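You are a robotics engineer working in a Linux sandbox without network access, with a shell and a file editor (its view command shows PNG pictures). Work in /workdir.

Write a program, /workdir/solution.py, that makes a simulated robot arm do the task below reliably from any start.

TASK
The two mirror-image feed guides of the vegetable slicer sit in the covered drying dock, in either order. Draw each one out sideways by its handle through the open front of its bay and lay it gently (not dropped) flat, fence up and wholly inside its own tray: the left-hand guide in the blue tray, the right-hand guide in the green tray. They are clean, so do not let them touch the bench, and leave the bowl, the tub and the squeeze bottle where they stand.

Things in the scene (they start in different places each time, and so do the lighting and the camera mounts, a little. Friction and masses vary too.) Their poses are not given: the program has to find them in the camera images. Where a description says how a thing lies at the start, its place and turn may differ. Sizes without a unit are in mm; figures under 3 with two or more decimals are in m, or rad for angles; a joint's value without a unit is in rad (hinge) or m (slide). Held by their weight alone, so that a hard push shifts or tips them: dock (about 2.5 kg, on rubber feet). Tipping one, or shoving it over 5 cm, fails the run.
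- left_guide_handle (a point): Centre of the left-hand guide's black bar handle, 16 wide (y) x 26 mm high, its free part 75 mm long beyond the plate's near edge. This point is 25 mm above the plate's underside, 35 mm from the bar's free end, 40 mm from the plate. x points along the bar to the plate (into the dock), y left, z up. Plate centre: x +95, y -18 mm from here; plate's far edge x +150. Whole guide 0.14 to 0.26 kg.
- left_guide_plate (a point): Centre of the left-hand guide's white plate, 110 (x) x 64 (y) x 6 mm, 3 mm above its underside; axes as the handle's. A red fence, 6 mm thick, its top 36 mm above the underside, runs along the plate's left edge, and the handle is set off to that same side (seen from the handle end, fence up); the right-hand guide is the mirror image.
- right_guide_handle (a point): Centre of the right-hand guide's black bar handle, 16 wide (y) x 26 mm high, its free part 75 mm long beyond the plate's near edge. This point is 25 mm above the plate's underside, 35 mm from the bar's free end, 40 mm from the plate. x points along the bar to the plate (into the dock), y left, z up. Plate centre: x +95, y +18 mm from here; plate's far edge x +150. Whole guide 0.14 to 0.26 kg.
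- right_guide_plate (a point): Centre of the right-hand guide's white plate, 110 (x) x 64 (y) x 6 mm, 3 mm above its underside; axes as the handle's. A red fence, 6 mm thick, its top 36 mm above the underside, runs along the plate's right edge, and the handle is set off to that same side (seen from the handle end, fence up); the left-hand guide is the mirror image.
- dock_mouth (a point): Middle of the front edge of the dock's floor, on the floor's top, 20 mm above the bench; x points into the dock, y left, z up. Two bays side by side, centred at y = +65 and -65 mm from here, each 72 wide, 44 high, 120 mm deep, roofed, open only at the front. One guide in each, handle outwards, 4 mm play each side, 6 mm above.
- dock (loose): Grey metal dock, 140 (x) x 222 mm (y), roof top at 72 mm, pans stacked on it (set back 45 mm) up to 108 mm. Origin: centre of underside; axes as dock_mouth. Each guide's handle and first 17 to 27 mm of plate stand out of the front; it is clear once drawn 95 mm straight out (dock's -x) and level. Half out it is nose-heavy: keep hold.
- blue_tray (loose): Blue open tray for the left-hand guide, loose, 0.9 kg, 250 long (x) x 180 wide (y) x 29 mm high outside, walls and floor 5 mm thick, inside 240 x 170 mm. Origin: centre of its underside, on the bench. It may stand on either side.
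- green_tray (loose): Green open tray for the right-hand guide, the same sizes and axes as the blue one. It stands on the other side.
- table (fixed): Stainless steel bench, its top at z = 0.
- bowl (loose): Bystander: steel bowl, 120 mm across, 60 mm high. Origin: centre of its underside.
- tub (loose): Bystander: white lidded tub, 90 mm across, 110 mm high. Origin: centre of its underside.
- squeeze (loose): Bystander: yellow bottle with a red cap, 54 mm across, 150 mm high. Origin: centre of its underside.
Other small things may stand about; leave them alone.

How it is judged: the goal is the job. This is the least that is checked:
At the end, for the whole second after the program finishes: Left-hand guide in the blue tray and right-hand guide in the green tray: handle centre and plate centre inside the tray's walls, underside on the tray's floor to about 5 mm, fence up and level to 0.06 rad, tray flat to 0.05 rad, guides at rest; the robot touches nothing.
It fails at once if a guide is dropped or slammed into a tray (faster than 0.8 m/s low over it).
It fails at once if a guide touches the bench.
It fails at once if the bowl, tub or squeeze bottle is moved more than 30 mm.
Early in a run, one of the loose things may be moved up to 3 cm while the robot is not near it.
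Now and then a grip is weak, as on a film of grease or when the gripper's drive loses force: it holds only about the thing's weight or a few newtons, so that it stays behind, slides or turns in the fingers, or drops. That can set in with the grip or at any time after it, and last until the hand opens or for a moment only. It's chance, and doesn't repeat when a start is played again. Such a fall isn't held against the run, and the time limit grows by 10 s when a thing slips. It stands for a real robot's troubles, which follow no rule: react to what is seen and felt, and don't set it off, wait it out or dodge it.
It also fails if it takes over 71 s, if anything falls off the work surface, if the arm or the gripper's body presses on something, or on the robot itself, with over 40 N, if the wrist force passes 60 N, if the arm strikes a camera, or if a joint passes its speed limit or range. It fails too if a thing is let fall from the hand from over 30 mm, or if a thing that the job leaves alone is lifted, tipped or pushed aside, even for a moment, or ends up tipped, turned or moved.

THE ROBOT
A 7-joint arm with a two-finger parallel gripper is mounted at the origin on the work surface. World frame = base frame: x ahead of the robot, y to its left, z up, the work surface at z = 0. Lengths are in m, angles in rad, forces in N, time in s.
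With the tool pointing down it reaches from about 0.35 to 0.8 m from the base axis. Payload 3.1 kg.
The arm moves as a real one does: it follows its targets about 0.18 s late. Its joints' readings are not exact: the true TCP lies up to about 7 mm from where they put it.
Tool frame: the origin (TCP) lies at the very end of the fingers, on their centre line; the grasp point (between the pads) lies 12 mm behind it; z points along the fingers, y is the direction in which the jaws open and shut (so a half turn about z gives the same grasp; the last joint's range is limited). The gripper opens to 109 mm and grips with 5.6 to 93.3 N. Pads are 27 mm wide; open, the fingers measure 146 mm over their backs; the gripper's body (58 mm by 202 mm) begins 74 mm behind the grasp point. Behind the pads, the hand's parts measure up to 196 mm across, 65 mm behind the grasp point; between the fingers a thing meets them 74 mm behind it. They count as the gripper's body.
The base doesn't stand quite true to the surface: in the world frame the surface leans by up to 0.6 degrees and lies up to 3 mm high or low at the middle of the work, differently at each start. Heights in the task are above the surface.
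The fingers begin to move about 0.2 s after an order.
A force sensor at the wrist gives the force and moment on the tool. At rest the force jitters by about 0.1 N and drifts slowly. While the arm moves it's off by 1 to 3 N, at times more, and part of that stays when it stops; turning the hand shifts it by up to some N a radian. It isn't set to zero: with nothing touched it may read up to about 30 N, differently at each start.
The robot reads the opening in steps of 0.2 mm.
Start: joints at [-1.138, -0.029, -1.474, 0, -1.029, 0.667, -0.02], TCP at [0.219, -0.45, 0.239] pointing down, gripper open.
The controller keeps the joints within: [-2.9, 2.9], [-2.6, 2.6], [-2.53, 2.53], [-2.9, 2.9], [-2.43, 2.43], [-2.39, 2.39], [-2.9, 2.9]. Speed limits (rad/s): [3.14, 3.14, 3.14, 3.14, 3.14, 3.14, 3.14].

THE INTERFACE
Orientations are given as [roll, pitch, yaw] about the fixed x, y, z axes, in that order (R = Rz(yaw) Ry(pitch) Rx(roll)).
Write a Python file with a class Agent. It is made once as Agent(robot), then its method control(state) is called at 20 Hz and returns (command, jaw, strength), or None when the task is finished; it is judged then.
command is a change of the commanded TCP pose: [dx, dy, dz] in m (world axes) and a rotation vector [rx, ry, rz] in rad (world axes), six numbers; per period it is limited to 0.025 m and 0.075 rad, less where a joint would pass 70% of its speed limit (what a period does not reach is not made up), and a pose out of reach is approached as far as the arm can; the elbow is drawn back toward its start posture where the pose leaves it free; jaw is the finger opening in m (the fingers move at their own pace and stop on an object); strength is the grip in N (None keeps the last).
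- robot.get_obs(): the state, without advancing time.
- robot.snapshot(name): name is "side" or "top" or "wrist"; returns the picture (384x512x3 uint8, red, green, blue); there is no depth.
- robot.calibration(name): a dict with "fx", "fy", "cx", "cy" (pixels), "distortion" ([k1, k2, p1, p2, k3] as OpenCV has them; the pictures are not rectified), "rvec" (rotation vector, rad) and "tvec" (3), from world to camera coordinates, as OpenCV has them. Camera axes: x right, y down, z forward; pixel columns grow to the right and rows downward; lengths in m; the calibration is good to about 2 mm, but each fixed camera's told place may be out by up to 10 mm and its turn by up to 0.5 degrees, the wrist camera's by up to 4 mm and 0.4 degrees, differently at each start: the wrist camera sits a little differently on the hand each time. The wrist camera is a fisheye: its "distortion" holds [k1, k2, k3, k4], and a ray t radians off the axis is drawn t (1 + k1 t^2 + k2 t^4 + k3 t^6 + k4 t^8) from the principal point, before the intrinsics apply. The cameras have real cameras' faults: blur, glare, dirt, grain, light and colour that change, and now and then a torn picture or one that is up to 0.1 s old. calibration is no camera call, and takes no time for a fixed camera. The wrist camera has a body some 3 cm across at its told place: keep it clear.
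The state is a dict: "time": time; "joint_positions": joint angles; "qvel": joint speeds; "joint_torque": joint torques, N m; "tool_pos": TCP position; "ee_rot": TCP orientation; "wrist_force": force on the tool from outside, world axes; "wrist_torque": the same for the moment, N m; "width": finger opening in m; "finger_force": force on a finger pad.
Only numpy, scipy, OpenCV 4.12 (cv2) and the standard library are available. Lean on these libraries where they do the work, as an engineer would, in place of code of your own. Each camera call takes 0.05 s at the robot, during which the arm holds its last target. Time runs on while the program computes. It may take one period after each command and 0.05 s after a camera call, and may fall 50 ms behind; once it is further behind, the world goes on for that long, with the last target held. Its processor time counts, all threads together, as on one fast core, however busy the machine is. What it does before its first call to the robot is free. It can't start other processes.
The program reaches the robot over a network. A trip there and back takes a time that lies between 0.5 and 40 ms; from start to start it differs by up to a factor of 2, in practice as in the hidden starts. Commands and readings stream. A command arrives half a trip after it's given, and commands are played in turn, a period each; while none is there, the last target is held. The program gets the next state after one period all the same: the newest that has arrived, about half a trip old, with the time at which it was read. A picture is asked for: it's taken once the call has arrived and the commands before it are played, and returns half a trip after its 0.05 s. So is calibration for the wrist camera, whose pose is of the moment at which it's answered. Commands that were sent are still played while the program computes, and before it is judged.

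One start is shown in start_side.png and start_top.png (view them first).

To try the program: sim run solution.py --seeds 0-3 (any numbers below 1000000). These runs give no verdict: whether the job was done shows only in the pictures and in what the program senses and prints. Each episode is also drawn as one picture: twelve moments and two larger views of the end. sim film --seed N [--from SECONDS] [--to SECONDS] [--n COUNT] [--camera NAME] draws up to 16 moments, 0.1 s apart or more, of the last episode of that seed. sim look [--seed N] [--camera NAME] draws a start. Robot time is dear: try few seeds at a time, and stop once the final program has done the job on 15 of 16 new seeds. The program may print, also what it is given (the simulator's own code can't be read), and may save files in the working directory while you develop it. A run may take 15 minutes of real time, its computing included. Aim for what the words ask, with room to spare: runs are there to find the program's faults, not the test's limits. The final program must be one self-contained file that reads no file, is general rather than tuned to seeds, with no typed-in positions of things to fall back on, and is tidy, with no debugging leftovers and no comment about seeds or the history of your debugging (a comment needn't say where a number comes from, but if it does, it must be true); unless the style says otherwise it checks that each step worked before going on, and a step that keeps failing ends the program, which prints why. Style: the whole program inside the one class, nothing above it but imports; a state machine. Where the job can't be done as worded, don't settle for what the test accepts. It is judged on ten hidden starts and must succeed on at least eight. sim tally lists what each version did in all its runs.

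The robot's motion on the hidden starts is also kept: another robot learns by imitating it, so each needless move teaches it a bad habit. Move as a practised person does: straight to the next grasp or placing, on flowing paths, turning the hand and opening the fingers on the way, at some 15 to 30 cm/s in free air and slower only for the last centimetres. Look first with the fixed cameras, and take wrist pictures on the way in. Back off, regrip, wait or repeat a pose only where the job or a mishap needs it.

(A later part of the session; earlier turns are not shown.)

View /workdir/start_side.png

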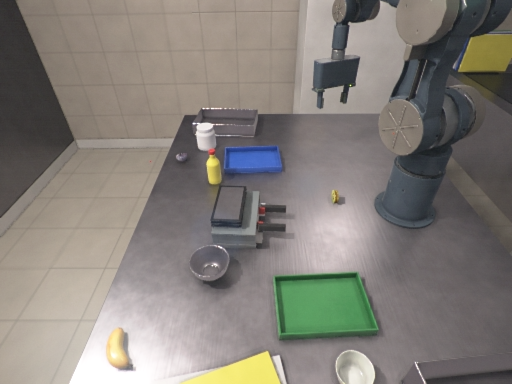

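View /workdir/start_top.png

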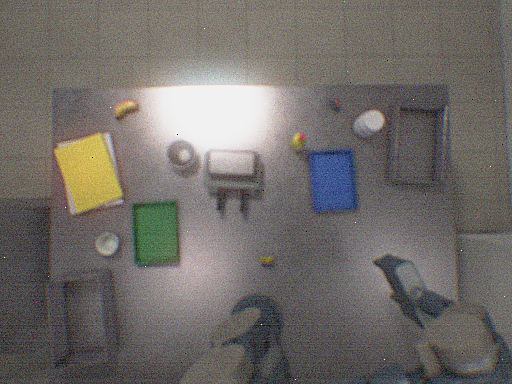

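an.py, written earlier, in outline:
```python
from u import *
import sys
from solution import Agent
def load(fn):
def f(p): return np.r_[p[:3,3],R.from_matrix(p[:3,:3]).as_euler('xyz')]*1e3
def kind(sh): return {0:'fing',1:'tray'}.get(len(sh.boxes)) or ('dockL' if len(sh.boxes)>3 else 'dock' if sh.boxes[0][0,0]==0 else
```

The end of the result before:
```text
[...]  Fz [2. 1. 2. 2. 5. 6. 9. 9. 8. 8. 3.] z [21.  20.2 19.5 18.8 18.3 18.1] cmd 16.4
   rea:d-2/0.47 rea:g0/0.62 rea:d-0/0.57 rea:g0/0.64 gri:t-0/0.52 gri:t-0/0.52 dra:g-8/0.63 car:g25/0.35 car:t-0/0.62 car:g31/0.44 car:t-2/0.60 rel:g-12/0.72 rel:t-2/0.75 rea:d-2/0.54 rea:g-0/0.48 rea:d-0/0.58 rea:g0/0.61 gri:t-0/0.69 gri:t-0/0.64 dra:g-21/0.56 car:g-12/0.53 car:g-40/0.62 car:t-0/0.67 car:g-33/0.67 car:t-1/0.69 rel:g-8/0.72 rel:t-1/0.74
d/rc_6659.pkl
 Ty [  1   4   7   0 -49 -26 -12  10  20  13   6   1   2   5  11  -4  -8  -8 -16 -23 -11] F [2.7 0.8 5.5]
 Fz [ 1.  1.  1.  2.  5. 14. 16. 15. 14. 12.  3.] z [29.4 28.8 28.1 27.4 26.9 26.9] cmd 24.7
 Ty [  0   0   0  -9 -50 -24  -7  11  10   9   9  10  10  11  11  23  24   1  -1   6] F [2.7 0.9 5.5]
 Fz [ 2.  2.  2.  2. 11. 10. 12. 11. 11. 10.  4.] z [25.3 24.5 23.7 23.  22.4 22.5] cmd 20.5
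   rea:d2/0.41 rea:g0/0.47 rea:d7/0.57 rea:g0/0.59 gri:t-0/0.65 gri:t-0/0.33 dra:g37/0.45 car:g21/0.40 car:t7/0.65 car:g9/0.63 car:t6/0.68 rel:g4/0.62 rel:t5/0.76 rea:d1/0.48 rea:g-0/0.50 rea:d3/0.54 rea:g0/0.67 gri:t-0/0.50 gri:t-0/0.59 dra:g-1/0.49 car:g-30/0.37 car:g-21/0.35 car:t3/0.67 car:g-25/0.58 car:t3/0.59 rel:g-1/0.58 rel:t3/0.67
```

```bash
cd /workdir; python3 an.py d/rc_477.pkl fl 5.5 7.3 | cut -c1-170; sim film --seed 2 --from 5.5 --to 9.5 --n 12 --camera top
```

View /workdir/a.png

```text
2 0.55 survey fing [ 214.6 -441.2  228.6 3139.8  -22.1 2023.8] d [ 2.  -0.9  0.   0.  -0.   0. ] 0.71
3 2.82 reach dockL [611.4   2.2  -0.3  -0.    0.   29.8] d [ -9.2  -7.2  -0.3  -0.    0.  -40.2] 0.51
3 2.82 reach dock [611.4   2.5  -0.4  -0.    0.   25.6] d [ 0.1  0.3 -0.1 -0.   0.  -4.2] 0.53
3 2.82 reach guide [545.8 -47.   19.6  -0.    0.   33.3] d [-4.8 -0.8  0.   0.  -0.   7.7] 0.60
4 3.49 reach dockL [611.1   1.7   2.1   0.    0.   26.1] d [-0.3 -0.8  2.1  0.   0.   0.4] 0.52
4 3.49 reach dock [611.1   1.5   1.9   0.    0.   26.9] d [-0.  -0.1 -0.2 -0.   0.   0.8] 0.53
4 3.49 reach guide [546.4 -47.5  21.9   0.    0.   35. ] d [ 0.9  0.5  0.  -0.   0.   0.5] 0.69
5 4.29 grip tray [541.9 325.9  -0.    0.    0.  184.4] d [ 2.   0.6 -0.   0.   0.  34.4] 0.64
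6 4.29 grip tray [537.4 321.3  -0.   -0.    0.  179.5] d [-3.1 -3.3 -0.  -0.   0.  29.5] 0.67
7 5.44 draw guide [502.8 -48.5  25.5  -0.   19.9  27.4] d [-0.1 -0.1  0.   0.1 20.4  1. ] 0.63
8 8.56 search guide [ 405.8  148.1    4.1   41.3  -16.2 -163.6] d [ -3.9  -2.4  -0.8  41.1 -16.5 -16.3] 0.56
8 8.56 search guide [ 407.1  146.8   21.1   64.2  143.2 -151.8] d [-1.9 -3.6 -3.1 64.9 -6.9 -4.6] 0.50
8 8.56 search guide [ 407.3  150.2   -0.9   89.3 -137.1 -182.6] d [ -3.6  -0.2  -4.1  83.3  61.3 -37.9] 0.53
8 8.56 search guide [ 409.9  148.3   23.   159.1  -36.3 -170. ] d [   0.2    0.5    6.3 -191.3  -41.   -13.2] 0.50
8 8.56 search guide [ 408.7  143.2   13.6 -303.4   22.3 -144.2] d [-0.3 -5.4 -5.5 46.5 20.2  9.8] 0.36
8 8.56 search guide [ 405.8  148.1    3.6   41.4  -21.6 -163.5] d [-0.  -0.  -0.4  0.2 -5.4  0.4] 0.56
8 8.56 search tray [529.7 324.4   1.9  -0.    0.  183.8] d [-9.7  2.6  0.  -0.  -0.   1.9] 0.60
9 9.29 reach guide [ 405.6  148.     3.8   36.3  -22.5 -153.2] d [-0.2 -0.1  0.2 -4.9 -0.5 10.3] 0.55
10 9.86 reach guide [ 406.6  148.4    2.9   17.   -18.4 -148.5] d [  0.9   0.5  -1.  -19.2   4.2   4.6] 0.58
11 10.66 grip tray [541.9 325.9  -0.    0.   -0.  184.9] d [12.3 -0.7 -0.   0.  -0.   1.1] 0.65
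12 10.66 grip tray [536.4 320.3  -0.   -0.   -0.  182.3] d [ 5.9 -5.3 -0.  -0.  -0.  -1.5] 0.61
13 12.30 carry guide [448.2 243.7  91.    6.3 -16.9 114.8] d [0.2 0.4 1.2 6.6 2.5 5.3] 0.60
13 12.30 carry tray [540.6 315.3   1.7   0.   -0.  194.3] d [ 0.  -8.  -0.1  0.  -0.  10.7] 0.71
14 12.30 carry tray [542.1 325.6  -0.    0.   -0.  187.5] d [ 3.5  9.8 -0.   0.  -0.  -6.8] 0.63
13 12.30 carry tray [550.7 317.4   1.7   0.   -0.  194.6] d [ 6.9 -9.7 -0.2 -0.  -0.   7.1] 0.50
15 12.72 carry guide [483.6 305.9  75.8   6.9 -13.3 191. ] d [ 0.1  0.4  1.6  5.3 10.6  1.5] 0.71
15 12.72 carry tray [551.  315.9   2.7   0.    0.  190.3] d [ 0.  -1.5  1.  -0.   0.  -4.3] 0.73
16 14.29 release guide [494.5 315.5   9.7   5.7 -12.3 188.1] d [ 1.   0.7  0.   5.4  8.  -1.8] 0.70
16 14.29 release tray [550.7 317.5   3.1   0.    0.  185.6] d [ 0.   1.6  0.4 -0.  -0.  -4.7] 0.77
17 15.91 reach dockL [627.   30.8   1.8   0.   -0.  -67.3] d [ 16.6  28.9   1.8   0.   -0.  -94.2] 0.10
17 15.91 reach dock [627.5  30.5   1.8   0.   -0.  -68.6] d [ 0.5 -0.3  0.1  0.   0.  -1.3] 0.13
18 16.52 reach dockL [631.6  44.1   0.    0.    0.   52.5] d [21.6 42.   0.   0.   0.  25.6] 0.12
18 16.52 reach dock [627.8  45.4  -0.    0.    0.   58.9] d [-3.7  1.5 -0.  -0.  -0.   6.4] 0.13
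19 16.89 reach dockL [581.3  33.5   1.3   0.    0.   23.7] d [-28.9  32.8   1.3   0.    0.   -3.2] 0.13
19 16.89 reach dock [585.3  33.    1.2   0.    0.   19.1] d [ 3.9 -0.6 -0.   0.   0.  -4.6] 0.14
20 17.26 reach dockL [575.2  36.6  -1.1  -0.   -0.   33.8] d [-35.   36.   -1.1  -0.   -0.    7. ] 0.13
20 17.26 reach dock [574.3  35.3  -1.1  -0.   -0.   34.5] d [-0.9 -1.2 -0.   0.  -0.   0.6] 0.14
21 17.62 reach dockL [572.4  38.4  -7.3  -0.   -0.   55.8] d [-37.7  37.9  -7.3  -0.   -0.   28.9] 0.12
21 17.62 reach dock [575.   37.8  -7.3  -0.   -0.   56.4] d [ 2.6 -0.8  0.1  0.   0.   0.7] 0.13
22 19.14 search guide [ 599.6  158.3    8.2   82.8   39.4 -564.7] d [ -2.    2.7   3.3  84.   36.6 -68.2] 0.47
22 19.14 search guide [ 600.1  155.4   24.2  119.7  186.4 -537. ] d [ -0.2   0.4   0.3 126.2  34.  -40.4] 0.50
22 19.14 search guide [ 602.6  156.9    6.2   84.8 -155.7 -603.9] d [   1.8    2.9    2.    66.    39.8 -105.9] 0.46
22 19.14 search guide [ 605.9  158.4   20.   277.1    3.4 -580.8] d [  3.5   6.5   1.  -72.7 -22.3 -79.7] 0.51
22 19.14 search guide [ 598.   142.4   18.1 -264.8   19.2 -576.6] d [  4.2 -11.7  -3.   85.9  42.1 -69. ] 0.39
22 19.14 search guide [554.3  45.5  21.8  11.6  10.3  26.3] d [ 6.4 -1.5 -0.1 11.6 10.3 -0.7] 0.08
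22 19.14 search guide [522.2  45.4  21.8  -1.7   0.5  22.3] d [-0.7 -0.8 -0.1 -1.7  0.5 -4.6] 0.04
22 19.14 search guide [494.8  44.8  22.2   2.8  -1.2  20.9] d [-3.1 -0.6  0.3  2.8 -1.2 -6. ] 0.05
22 19.14 search guide [ 606.6  157.3   22.1  271.    -3.6 -583.6] d [ 1.2  0.   2.2 -6.2 -7.5 -0.8] 0.54
22 19.14 search tray [ 444.  -221.3   -0.     0.     0.   -51.4] d [ -6.   13.7  -0.    0.    0.  -51.4] 0.56
23 19.90 reach guide [ 606.6  157.1   21.5  266.2    1.  -595. ] d [  0.1  -0.3  -0.5  -4.8   1.5 -12.2] 0.33
24 20.47 reach guide [ 601.1  148.9   19.6  266.7    0.2 -587.1] d [  0.  -10.    0.7   0.5   1.2   7.8] 0.32
25 22.78 search guide [ 515.8  195.7    6.    -1.7  -24.8 -537.2] d [ -4.   -1.4   1.1  -2.  -24.8 -25.1] 0.20
25 22.78 search guide [ 516.   194.6   24.3  -11.5  149.8 -536.5] d [ -3.3  -2.3  -0.   -7.9  -0.  -24.1] 0.20
25 22.78 search guide [ 520.9  193.8    4.   -18.9 -195.6 -534.3] d [  1.3  -0.6  -0.2 -23.2   4.6 -21.7] 0.24
25 22.78 search guide [ 519.1  196.8   18.2  332.4  -11.9 -541.5] d [ -1.7   1.5   0.9 -17.7 -21.1 -23.7] 0.20
25 22.78 search guide [ 525.1  208.6   15.9 -351.6  -14.7 -480.4] d [ -2.2  13.8   4.   -1.3 -24.7  24.7] 0.25
25 22.78 search guide [549.7  49.   21.2 -10.7   1.7  29.7] d [  1.9   2.1  -0.6 -10.7   1.7   2.8] 0.07
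25 22.78 search guide [520.8  51.1  22.1  -8.4  -2.1  55.6] d [-2.   4.9  0.2 -8.4 -2.3 28.8] 0.06
25 22.78 search guide [488.3  47.9  23.3   0.3 -11.   54.3] d [ -9.5   2.7   1.4   0.4 -11.   27.4] 0.06
25 22.78 search guide [ 516.   194.6   24.3  -14.3  150.5 -536.5] d [-0.  -0.1 -0.  -2.8  0.7 -0. ] 0.20
28 24.16 search guide [  560.8   253.2     6.1    10.6   -19.1 -1082.8] d [-11.7  -3.7   1.2  10.2 -19.4 -45.5] 0.14
28 24.16 search guide [  567.1   243.7    23.9   -28.8   150.  -1072.6] d [ -0.3  -3.2  -0.  -23.5   0.5 -35. ] 0.10
28 24.16 search guide [  563.4   250.3     2.8     9.9  -210.6 -1058.9] d [ -8.   -2.9   0.5   5.5 -10.7 -21.3] 0.13
28 24.16 search guide [  560.7   253.5    17.5   374.    -24.7 -1068.8] d [-12.1  -3.3   1.8  23.6 -34.3 -20.9] 0.12
28 24.16 search guide [  569.2   241.2    18.3  -325.9   -13.8 -1086.1] d [  2.8  -3.    0.4  23.7   3.2 -50.8] 0.15
28 24.16 search guide [546.4  47.5  22.   -3.3  -1.3  29. ] d [-1.5  0.7  0.1 -3.3 -1.3  2.1] 0.06
28 24.16 search guide [522.3  44.9  22.2   6.   -1.5  21.2] d [-0.6 -1.2  0.3  6.  -1.5 -5.7] 0.08
28 24.16 search guide [497.   46.6  22.2  -4.1  -1.1  32. ] d [-0.9  1.1  0.3 -4.1 -1.1  5.1] 0.02
28 24.16 search guide [  567.    243.6    23.9   -37.4   149.1 -1073.4] d [ 0.  -0.2  0.  -8.4 -0.9 -0.9] 0.11
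31 25.33 search guide [ 505.3  187.3    5.1  -33.    -6.5 -470.4] d [ -5.2   0.1   0.2 -33.1  -6.  -33.3] 0.23
31 25.33 search guide [ 506.6  187.3   25.   -31.7  140.4 -474.2] d [ -4.1   0.6   0.5 -26.3  -9.  -36.8] 0.25
31 25.33 search guide [ 514.9  184.6    5.3  -32.7 -209.7 -459.9] d [  4.8   1.7   0.4 -37.3  -9.3 -22.5] 0.27
31 25.33 search guide [ 509.6  185.7   16.9  341.7    8.8 -457.3] d [ -0.6   0.5  -0.1  -8.2   1.4 -21.9] 0.20
31 25.33 search guide [ 506.   184.9   18.  -253.2  -34.6 -471.4] d [ -3.6  -2.    0.5  96.2 -22.9 -43.1] 0.23
31 25.33 search guide [547.   56.   22.  -11.2  -3.  114.3] d [ -0.6   9.2   0.1 -11.   -3.5  87.4] 0.06
31 25.33 search guide [522.6  58.   22.7  -3.6 -13.1 155.2] d [  0.1  11.9   0.8  -2.8 -13.3 128.3] 0.03
31 25.33 search guide [498.   48.9  21.9  -3.4   0.1  56.2] d [ 0.2  3.4 -0.  -3.4  0.1 29.3] 0.04
31 25.33 search guide [ 506.5  185.    18.  -218.5  -38.  -470.2] d [ 0.4  0.3  0.  34.7 -3.5  0.4] 0.24
5.54 draw [504.2 -48.3  39.9] [19.7  0.9  0.5] F [0. 0. 0.] T [0. 0. 0.] 16.1 5.6
5.59 draw [502.2 -48.5  39.9] [23.1  0.8  0.5] F [ 2.4  0.4 -0.2] T [  2.4 -27.2   0. ] 16.1 5.6
5.64 draw [498.9 -48.7  39.8] [25.3  0.7  0.4] F [ 3.2  0.2 -0.3] T [  4.  -30.4   0.1] 16.1 5.6
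5.69 draw [493.6 -48.8  39.4] [25.5  0.8  0. ] F [ 2.9 -0.  -0.6] T [  1.7 -22.6  -0. ] 16.1 5.6
5.74 carry [487.8 -48.8  39.1] [25.2  1.  -1. ] F [ 2.3 -0.3  0.9] T [  1.7 -40.6  -0.2] 16.1 5.6
5.79 carry [482.7 -49.   39.3] [25.1  0.9 -3.1] F [ 2.6  0.2 -0.2] T [  2.4 -28.7   0.1] 16.1 5.6
5.84 carry [477.1 -49.1  39.4] [23.2  0.9 -7. ] F [ 1.9 -0.1  0.2] T [  2.  -16.8   0.2] 16.1 5.6
5.89 carry [471.2 -49.2  39.4] [ 19.6   0.9 -11.9] F [ 2.3 -0.9 -0.6] T [  1.6 -16.6   0.4] 16.1 5.6
5.94 carry [465.4 -49.2  40. ] [ 14.7   0.8 -16.7] F [ 1.4 -0.6 -1.2] T [  1.4 -13.   -0.1] 16.1 5.6
5.99 carry [459.9 -49.3  41.7] [  9.5   0.7 -20.5] F [ 1.2 -0.1 -1.5] T [ 2.  -9.3 -0.8] 16.1 5.6
6.04 carry [455.6 -49.3  44.6] [  5.6  -1.7 -24. ] F [ 0.3  0.4 -0.8] T [ 1.1 -3.1 -0.1] 16.1 5.6
6.09 carry [453.3 -49.5  48.8] [  4.5  -7.7 -25.9] F [-0.  -0.4 -0.9] T [ 1.2 -2.3  0. ] 16.1 5.6
6.14 carry [452.8 -49.7  54. ] [  5.4 -16.4 -25.8] F [ 1.4 -0.4 -0.8] T [  5.5 -15.8   0.4] 16.1 5.6
6.19 carry [452.4 -49.5  59.4] [  6.6 -26.7 -24.7] F [ 2.4 -0.7 -0.3] T [  9.1 -26.4  -0.2] 16.1 5.6
6.24 carry [450.8 -48.   64.7] [  6.6 -37.5 -23.2] F [ 1.4 -2.9 -0.6] T [ 29.1 -14.5   1.9] 16.1 5.6
6.29 carry [449.2 -43.6  70. ] [  6.5 -46.2 -21.1] F [ 1.7 -2.2 -0.6] T [ 22.7 -11.8   1.4] 16.1 5.6
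6.34 carry [448.2 -36.8  75.3] [  6.8 -52.5 -18.3] F [ 1.7 -1.  -0.4] T [ 21.7 -14.9   1.1] 16.1 5.6
6.39 carry [447.4 -27.7  80.3] [  7.  -56.7 -15.5] F [ 1.7 -1.3 -1.1] T [ 17.1 -19.2   1.1] 16.1 5.6
6.44 carry [446.4 -16.9  84.8] [  6.8 -59.2 -12.9] F [ 2.3 -0.4  0.2] T [ 11.1 -15.6   0.3] 16.1 5.6
6.49 carry [445.4  -5.   88.8] [  6.4 -60.8 -10.4] F [ 2.3 -0.6  0.7] T [  8.9 -17.5   0.1] 16.1 5.6
6.54 carry [444.5   7.6  92. ] [  5.8 -61.6  -8.5] F [ 3.4 -0.9  0.2] T [  7.4 -22.7  -0.1] 16.1 5.6
6.59 carry [443.   20.6  94.3] [  4.4 -62.   -7.3] F [ 1.6 -1.  -0.4] T [ -0.3 -22.7   1.4] 16.1 5.7
6.64 carry [441.5  33.5  96.2] [  2.7 -62.6  -6.3] F [ 0.3 -1.9 -0.8] T [ 41.2 -16.5  24.3] 16.9 5.8
6.69 carry [440.5  46.6  98. ] [  1.3 -62.9  -5.3] F [ 1.7 -2.1 -0.7] T [76.4  4.  24.9] 20.0 6.5
6.74 search [439.5  59.6  99.6] [ -0.1 -59.   -4.1] F [ 2.5 -4.1 -1.5] T [106.7   6.   29.4] 25.1 7.1
6.79 search [438.9  72.7 101.2] [ -1.  -50.3  -2.7] F [ 2.4 -4.1 -0.7] T [127.8  15.5  37.3] 30.9 8.3
6.84 search [437.8  85.5 102.4] [ -2.  -37.5  -1.5] F [ 1.2 -5.6  0.6] T [150.3  49.1  49.4] 36.0 10.1
6.89 search [436.8  97.7 103. ] [ -3.  -25.4  -0.9] F [-0.2 -5.6  1. ] T [161.5  55.1  57.9] 40.8 11.2
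6.94 search [436.6 107.6 103.3] [ -3.2 -15.4  -0.6] F [ 0.1 -4.2  0.6] T [141.   47.4  52.3] 42.0 10.4
6.99 search [437.2 114.9 103.4] [-2.6 -8.1 -0.4] F [ 0.6 -2.9  0.1] T [99.7 23.7 41.9] 41.8 8.7
7.04 search [438.  118.6 103.6] [-1.9 -4.4 -0.3] F [ 0.8 -3.3 -0. ] T [117.3  23.4  44.9] 41.8 9.2
7.09 search [438.  120.  103.5] [-1.8 -3.  -0.3] F [ 0.5 -5.3 -0.1] T [143.6  33.3  51.3] 42.0 10.1
7.14 search [437.8 120.5 103.3] [-2.  -2.5 -0.5] F [ 0.4 -5.6  0.2] T [148.6  40.3  51.8] 42.0 10.4
7.19 search [437.9 120.6 103.2] [-2.  -2.4 -0.6] F [ 0.  -5.7  0.3] T [148.1  44.9  52.5] 42.0 10.4
7.24 search [437.9 120.7 103.3] [-1.9 -2.4 -0.6] F [-0.1 -5.9  0.4] T [148.6  45.3  52.5] 42.0 10.4
7.29 search [437.9 120.7 103.3] [-1.9 -2.3 -0.6] F [-0.3 -5.8  0.4] T [148.4  46.4  53.1] 42.0 10.4
picture: /workdir/pics/part_1_2.png
```

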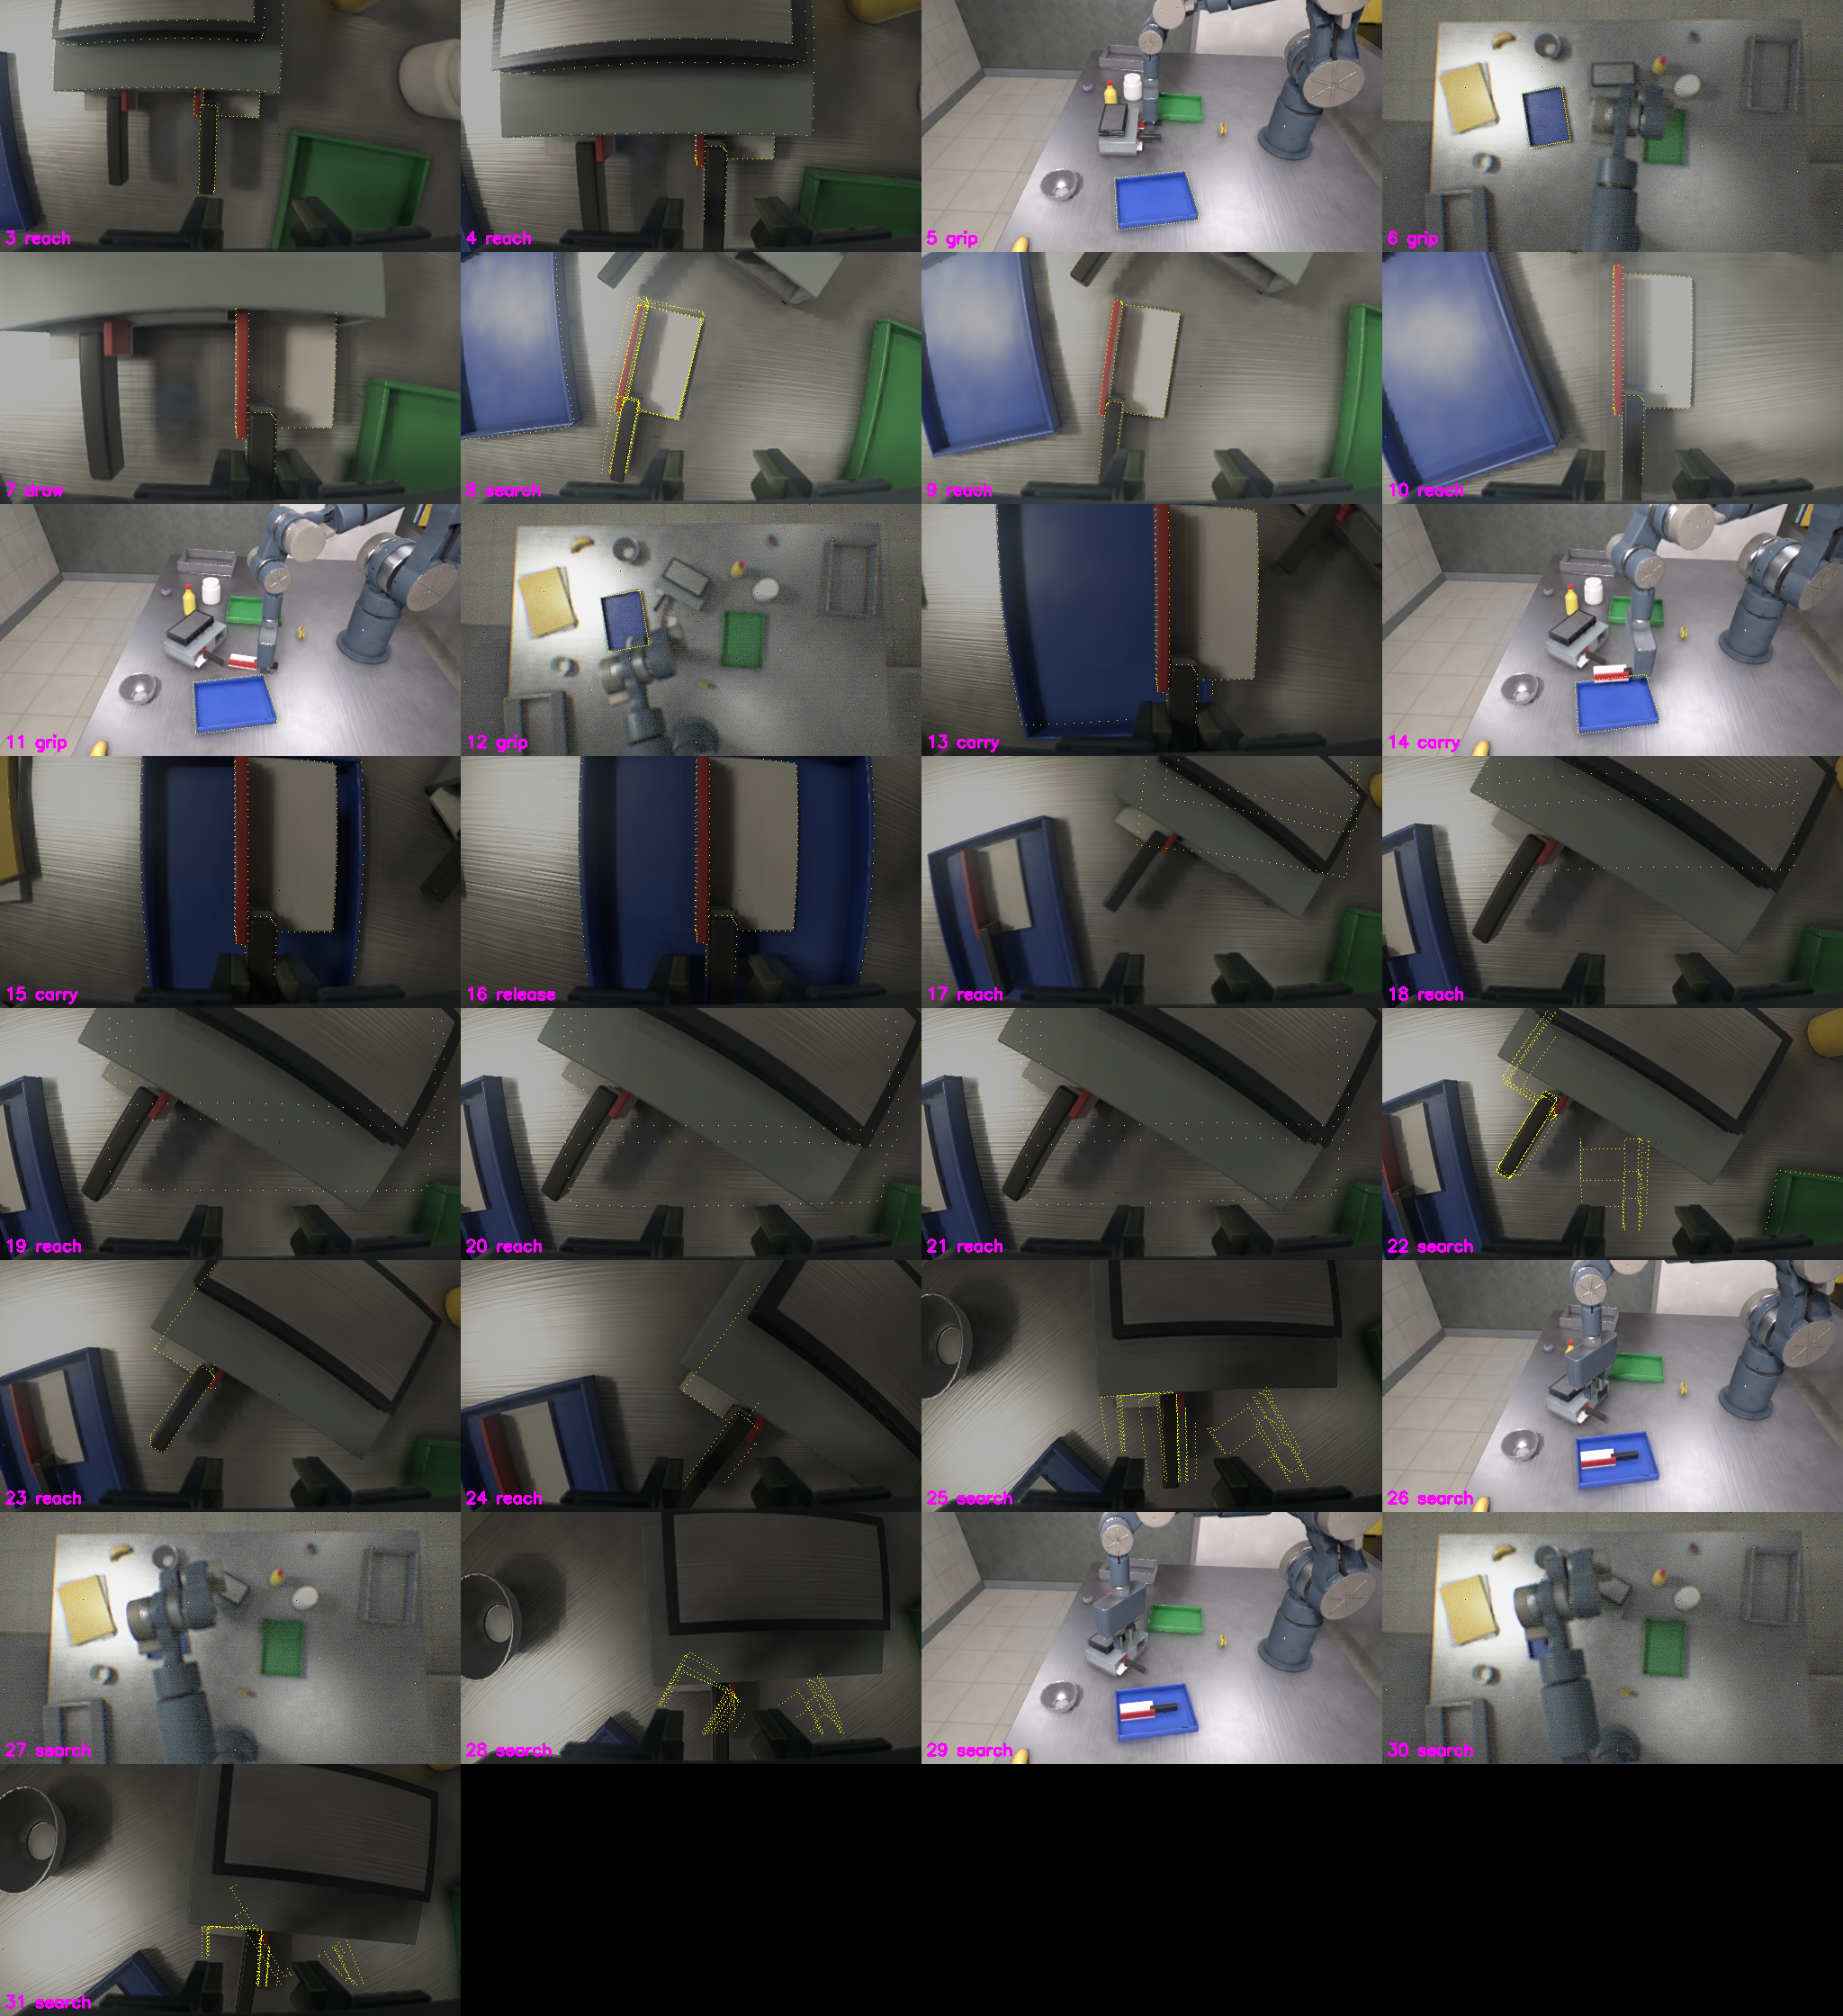

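```bash
cd /workdir; python3 an.py d/rc_6659.pkl f | grep tray | head -5;python3 an.py d/rc_2976.pkl f | grep tray; python3 an.py d/rc_6659.pkl l 5.3 6.4 | cut -c1-120; python3 - <<'E'
from an import *
L=[]
for fn,ids in (('d/rc_5876.pkl',(7,8,9)),('d/rc_2976.pkl',(8,9,10,19,21,22))):
  d=load(fn)
  for i in ids:
    v=d['views'][i];im=v.pic.copy()
    for j,sh,g,span,scr,p,sc in d['fits']:
        if j==i and kind(sh)=='tray': draw(im,v,sh,p,scr)
        if j==i and kind(sh)=='guide':
            A.guide=A.guides[int(sh.boxes[1][1,1]>.03)];A.dock=scr[0][1] if scr else A.dock;A.wrist_view=lambda:v
            ok=A.relocate_held();print(fn,i,ok,A.offset(np.linalg.inv(A.GRASP),A.held)*1e3,sc,A.best_guide_fit(v,[v.tool@A.held],A.HELD_SPAN)[1]);draw(im,v,sh,v.tool@A.held,scr)
    L.append(im[:290])
cv2.imwrite('a.png',grid(L,3)[...,::-1])
E
```

View /workdir/a.png

```text
5 4.55 grip tray [ 355.5  278.8   -0.     0.     0.  -174.2] d [-12.7 -13.3  -0.    0.    0.  -24.2] 0.65
6 4.55 grip tray [ 358.5  277.5   -0.     0.     0.  -128. ] d [ -9.5 -14.1  -0.    0.    0.   22. ] 0.33
8 6.99 carry tray [ 354.7  271.1    7.     0.    -0.  -172.5] d [ 0.6 -7.7 -0.1  0.  -0.   1.7] 0.65
9 7.35 carry tray [ 352.   273.8    5.5    0.     0.  -171.3] d [-3.1  2.2 -1.5  0.   0.   1.2] 0.68
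10 8.82 release tray [ 352.1  274.7    5.1    0.     0.  -176.5] d [ 0.   0.9 -0.4 -0.   0.  -5.2] 0.76
5 3.92 grip tray [564.1 319.1  -0.   -0.    0.   34. ] d [-0.9 -0.9 -0.  -0.   0.  34. ] 0.61
6 3.92 grip tray [561.7 322.7  -0.   -0.   -0.   10.9] d [-3.3  2.7 -0.  -0.  -0.  10.9] 0.50
9 7.28 carry tray [567.3 316.5   0.7  -0.    0.   38.8] d [ 4.3 -4.5 -0.  -0.  -0.  16.4] 0.74
10 7.65 carry tray [567.4 315.6  -1.   -0.    0.   33.1] d [ 0.  -1.  -1.6 -0.   0.  -5.7] 0.68
11 8.72 release tray [567.4 314.9  -0.8  -0.    0.   16.6] d [ -0.   -0.7   0.2   0.    0.  -16.5] 0.69
14 11.53 grip tray [ 464.8 -313.1   -0.     0.    -0.   -32.2] d [ 19.8   1.9  -0.    0.   -0.  -32.2] 0.57
15 11.53 grip tray [ 459.7 -320.7   -0.     0.     0.   -42.2] d [ 14.7  -5.7  -0.    0.    0.  -42.2] 0.65
18 14.74 carry tray [ 457.8 -324.     4.4   -0.     0.   -85.4] d [ -4.2  -7.3   0.   -0.   -0.  -48.2] 0.62
19 14.74 carry tray [ 463.9 -316.5   -0.     0.    -0.   -50.3] d [ 5.5  8.1 -0.   0.  -0.  35.1] 0.69
18 14.74 carry tray [ 457.8 -324.     4.4   -0.    -0.   -85.7] d [ -5.8  -7.9   0.   -0.   -0.  -35.4] 0.62
20 15.17 carry tray [ 457.6 -326.     4.4   -0.    -0.   -52.1] d [ 0.  -2.   0.   0.  -0.  33.6] 0.42
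21 17.12 release tray [ 457.3 -331.8    4.3   -0.    -0.   -40.3] d [ 0.  -5.8 -0.1  0.  -0.  11.8] 0.33
5.33 draw [509.5 151.6  42.2] [20.5  0.9 -7.2] F [0. 0. 0.] T [0. 0. 0.] 15.7 80.0
5.38 draw [504.5 151.   43.4] [20.6  0.8 -7.8] F [-0.3 -0.4  0.3] T [ 4.3 10.5  0.9] 15.7 80.0
5.42 draw [500.4 151.   44.9] [21.7  1.2 -8. ] F [-0.5 -0.5  0.6] T [2.4 3.4 0.9] 15.7 80.0
5.47 draw [496.3 151.1  46.9] [22.8  1.8 -7.8] F [ 0.5 -0.2  1.2] T [-1.8 -3.5  1.4] 15.7 80.0
5.53 draw [491.7 151.   48.7] [23.5  2.2 -7.5] F [0.3 0.4 2.3] T [-2.3 -8.8  1.4] 15.7 80.0
5.58 draw [486.2 150.6  50. ] [23.2  2.2 -7.7] F [ 0.2 -0.6  1.9] T [ 1.1 -7.4  2.8] 15.7 80.0
5.62 draw [480.3 150.2  51.1] [22.6  2.3 -7.8] F [-0.6 -0.1  0.9] T [-0.2 -5.   3.5] 15.7 80.0
5.67 draw [474.9 150.2  53. ] [22.6  2.7 -7. ] F [-1.1  0.2  1.6] T [-2.9  0.8  4.3] 15.7 80.0
5.78 draw [466.  149.7  56.6] [19.1  2.7 -4.2] F [-1.2 -0.1  2.1] T [ -3.3 -14.4   5.1] 15.7 80.0
5.83 draw [461.9 149.1  56.9] [20.5  2.6 -4.4] F [-0.6 -0.1  0.8] T [ -4.2 -19.3   5.9] 15.7 80.0
5.88 draw [457.9 148.6  57.4] [22.   2.6 -4.3] F [-0.1  0.   0.2] T [ -2.8 -18.4   6.9] 15.7 80.0
5.93 draw [454.2 148.2  58.4] [23.8  2.6 -3.4] F [0.  0.6 1.2] T [ -6.4 -26.5   6.7] 15.7 80.0
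5.98 draw [449.6 147.3  59.5] [24.7  2.3 -2.3] F [0.7 0.8 1.3] T [ -6.4 -34.1   7. ] 15.7 80.0
6.03 draw [443.8 146.3  60.4] [24.3  1.7 -1.7] F [-0.4 -0.6  1.2] T [  2.5 -21.3   6.8] 15.7 80.0
6.08 carry [438.1 145.8  61. ] [23.9  1.7 -2.7] F [-1.  -0.5  2.3] T [ -4.1 -19.7   6. ] 15.7 80.0
6.13 carry [432.8 145.6  61.5] [22.8  1.9 -5.5] F [-0.5  0.1  1.4] T [ -5.6 -21.1   6.6] 15.7 80.0
6.18 carry [427.5 145.3  61.9] [20.3  1.8 -9.7] F [-0.6  0.   1.3] T [ -4.8 -24.8   6.3] 15.7 80.0
6.23 carry [421.8 144.9  62.6] [ 16.1   1.6 -14.4] F [-0.8  0.5  1.3] T [ -5.9 -22.7   6.5] 15.7 80.0
6.28 carry [416.  144.4  64. ] [ 10.8   1.  -18.4] F [-1.  -0.1  1.1] T [ -4.5 -16.1   6.4] 15.7 80.0
6.33 carry [411.1 143.9  66.7] [  6.7  -0.7 -22.5] F [-1.9  0.1 -0.2] T [-3.6 -7.6  7. ] 15.7 80.0
6.38 carry [408.2 143.7  70.6] [  6.7  -5.8 -24.7] F [-2.6  0.   0.6] T [-2.2  0.2  6.9] 15.7 80.0
d/rc_5876.pkl 7 True [  0.2  -0.    0.2   0.5 -10.3   6.3] 0.6258444291187845 0.6319197284682695
d/rc_5876.pkl 8 True [ -9.2   0.3  10.5  -3.1 484.4   1.8] 0.34908362444914526 0.557060966338454
d/rc_5876.pkl 9 True [ -7.3   1.2  15.4   6.5 534.8  -2.5] 0.44328515471944346 0.6969959440799851
d/rc_2976.pkl 8 True [  0.4  -0.6  -4.3  -3.6 -68.2   3.5] 0.5807318407997782 0.594797165999237
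d/rc_2976.pkl 9 True [  0.4  -0.3  -1.8  -4.2 -40.9   1.1] 0.5935173661097345 0.6012247535432581
d/rc_2976.pkl 10 True [  0.3  -0.5  -0.4  -2.5 -21.9  -1.2] 0.6265608912806904 0.6306218099501637
d/rc_2976.pkl 21 True [-0.8 -0.3 -2.2 -0.5 -7.7  7.7] 0.696177098850416 0.6996876087210407
Traceback (most recent call last):
  File "<stdin>", line 6, in <module>
IndexError: list index out of range
```

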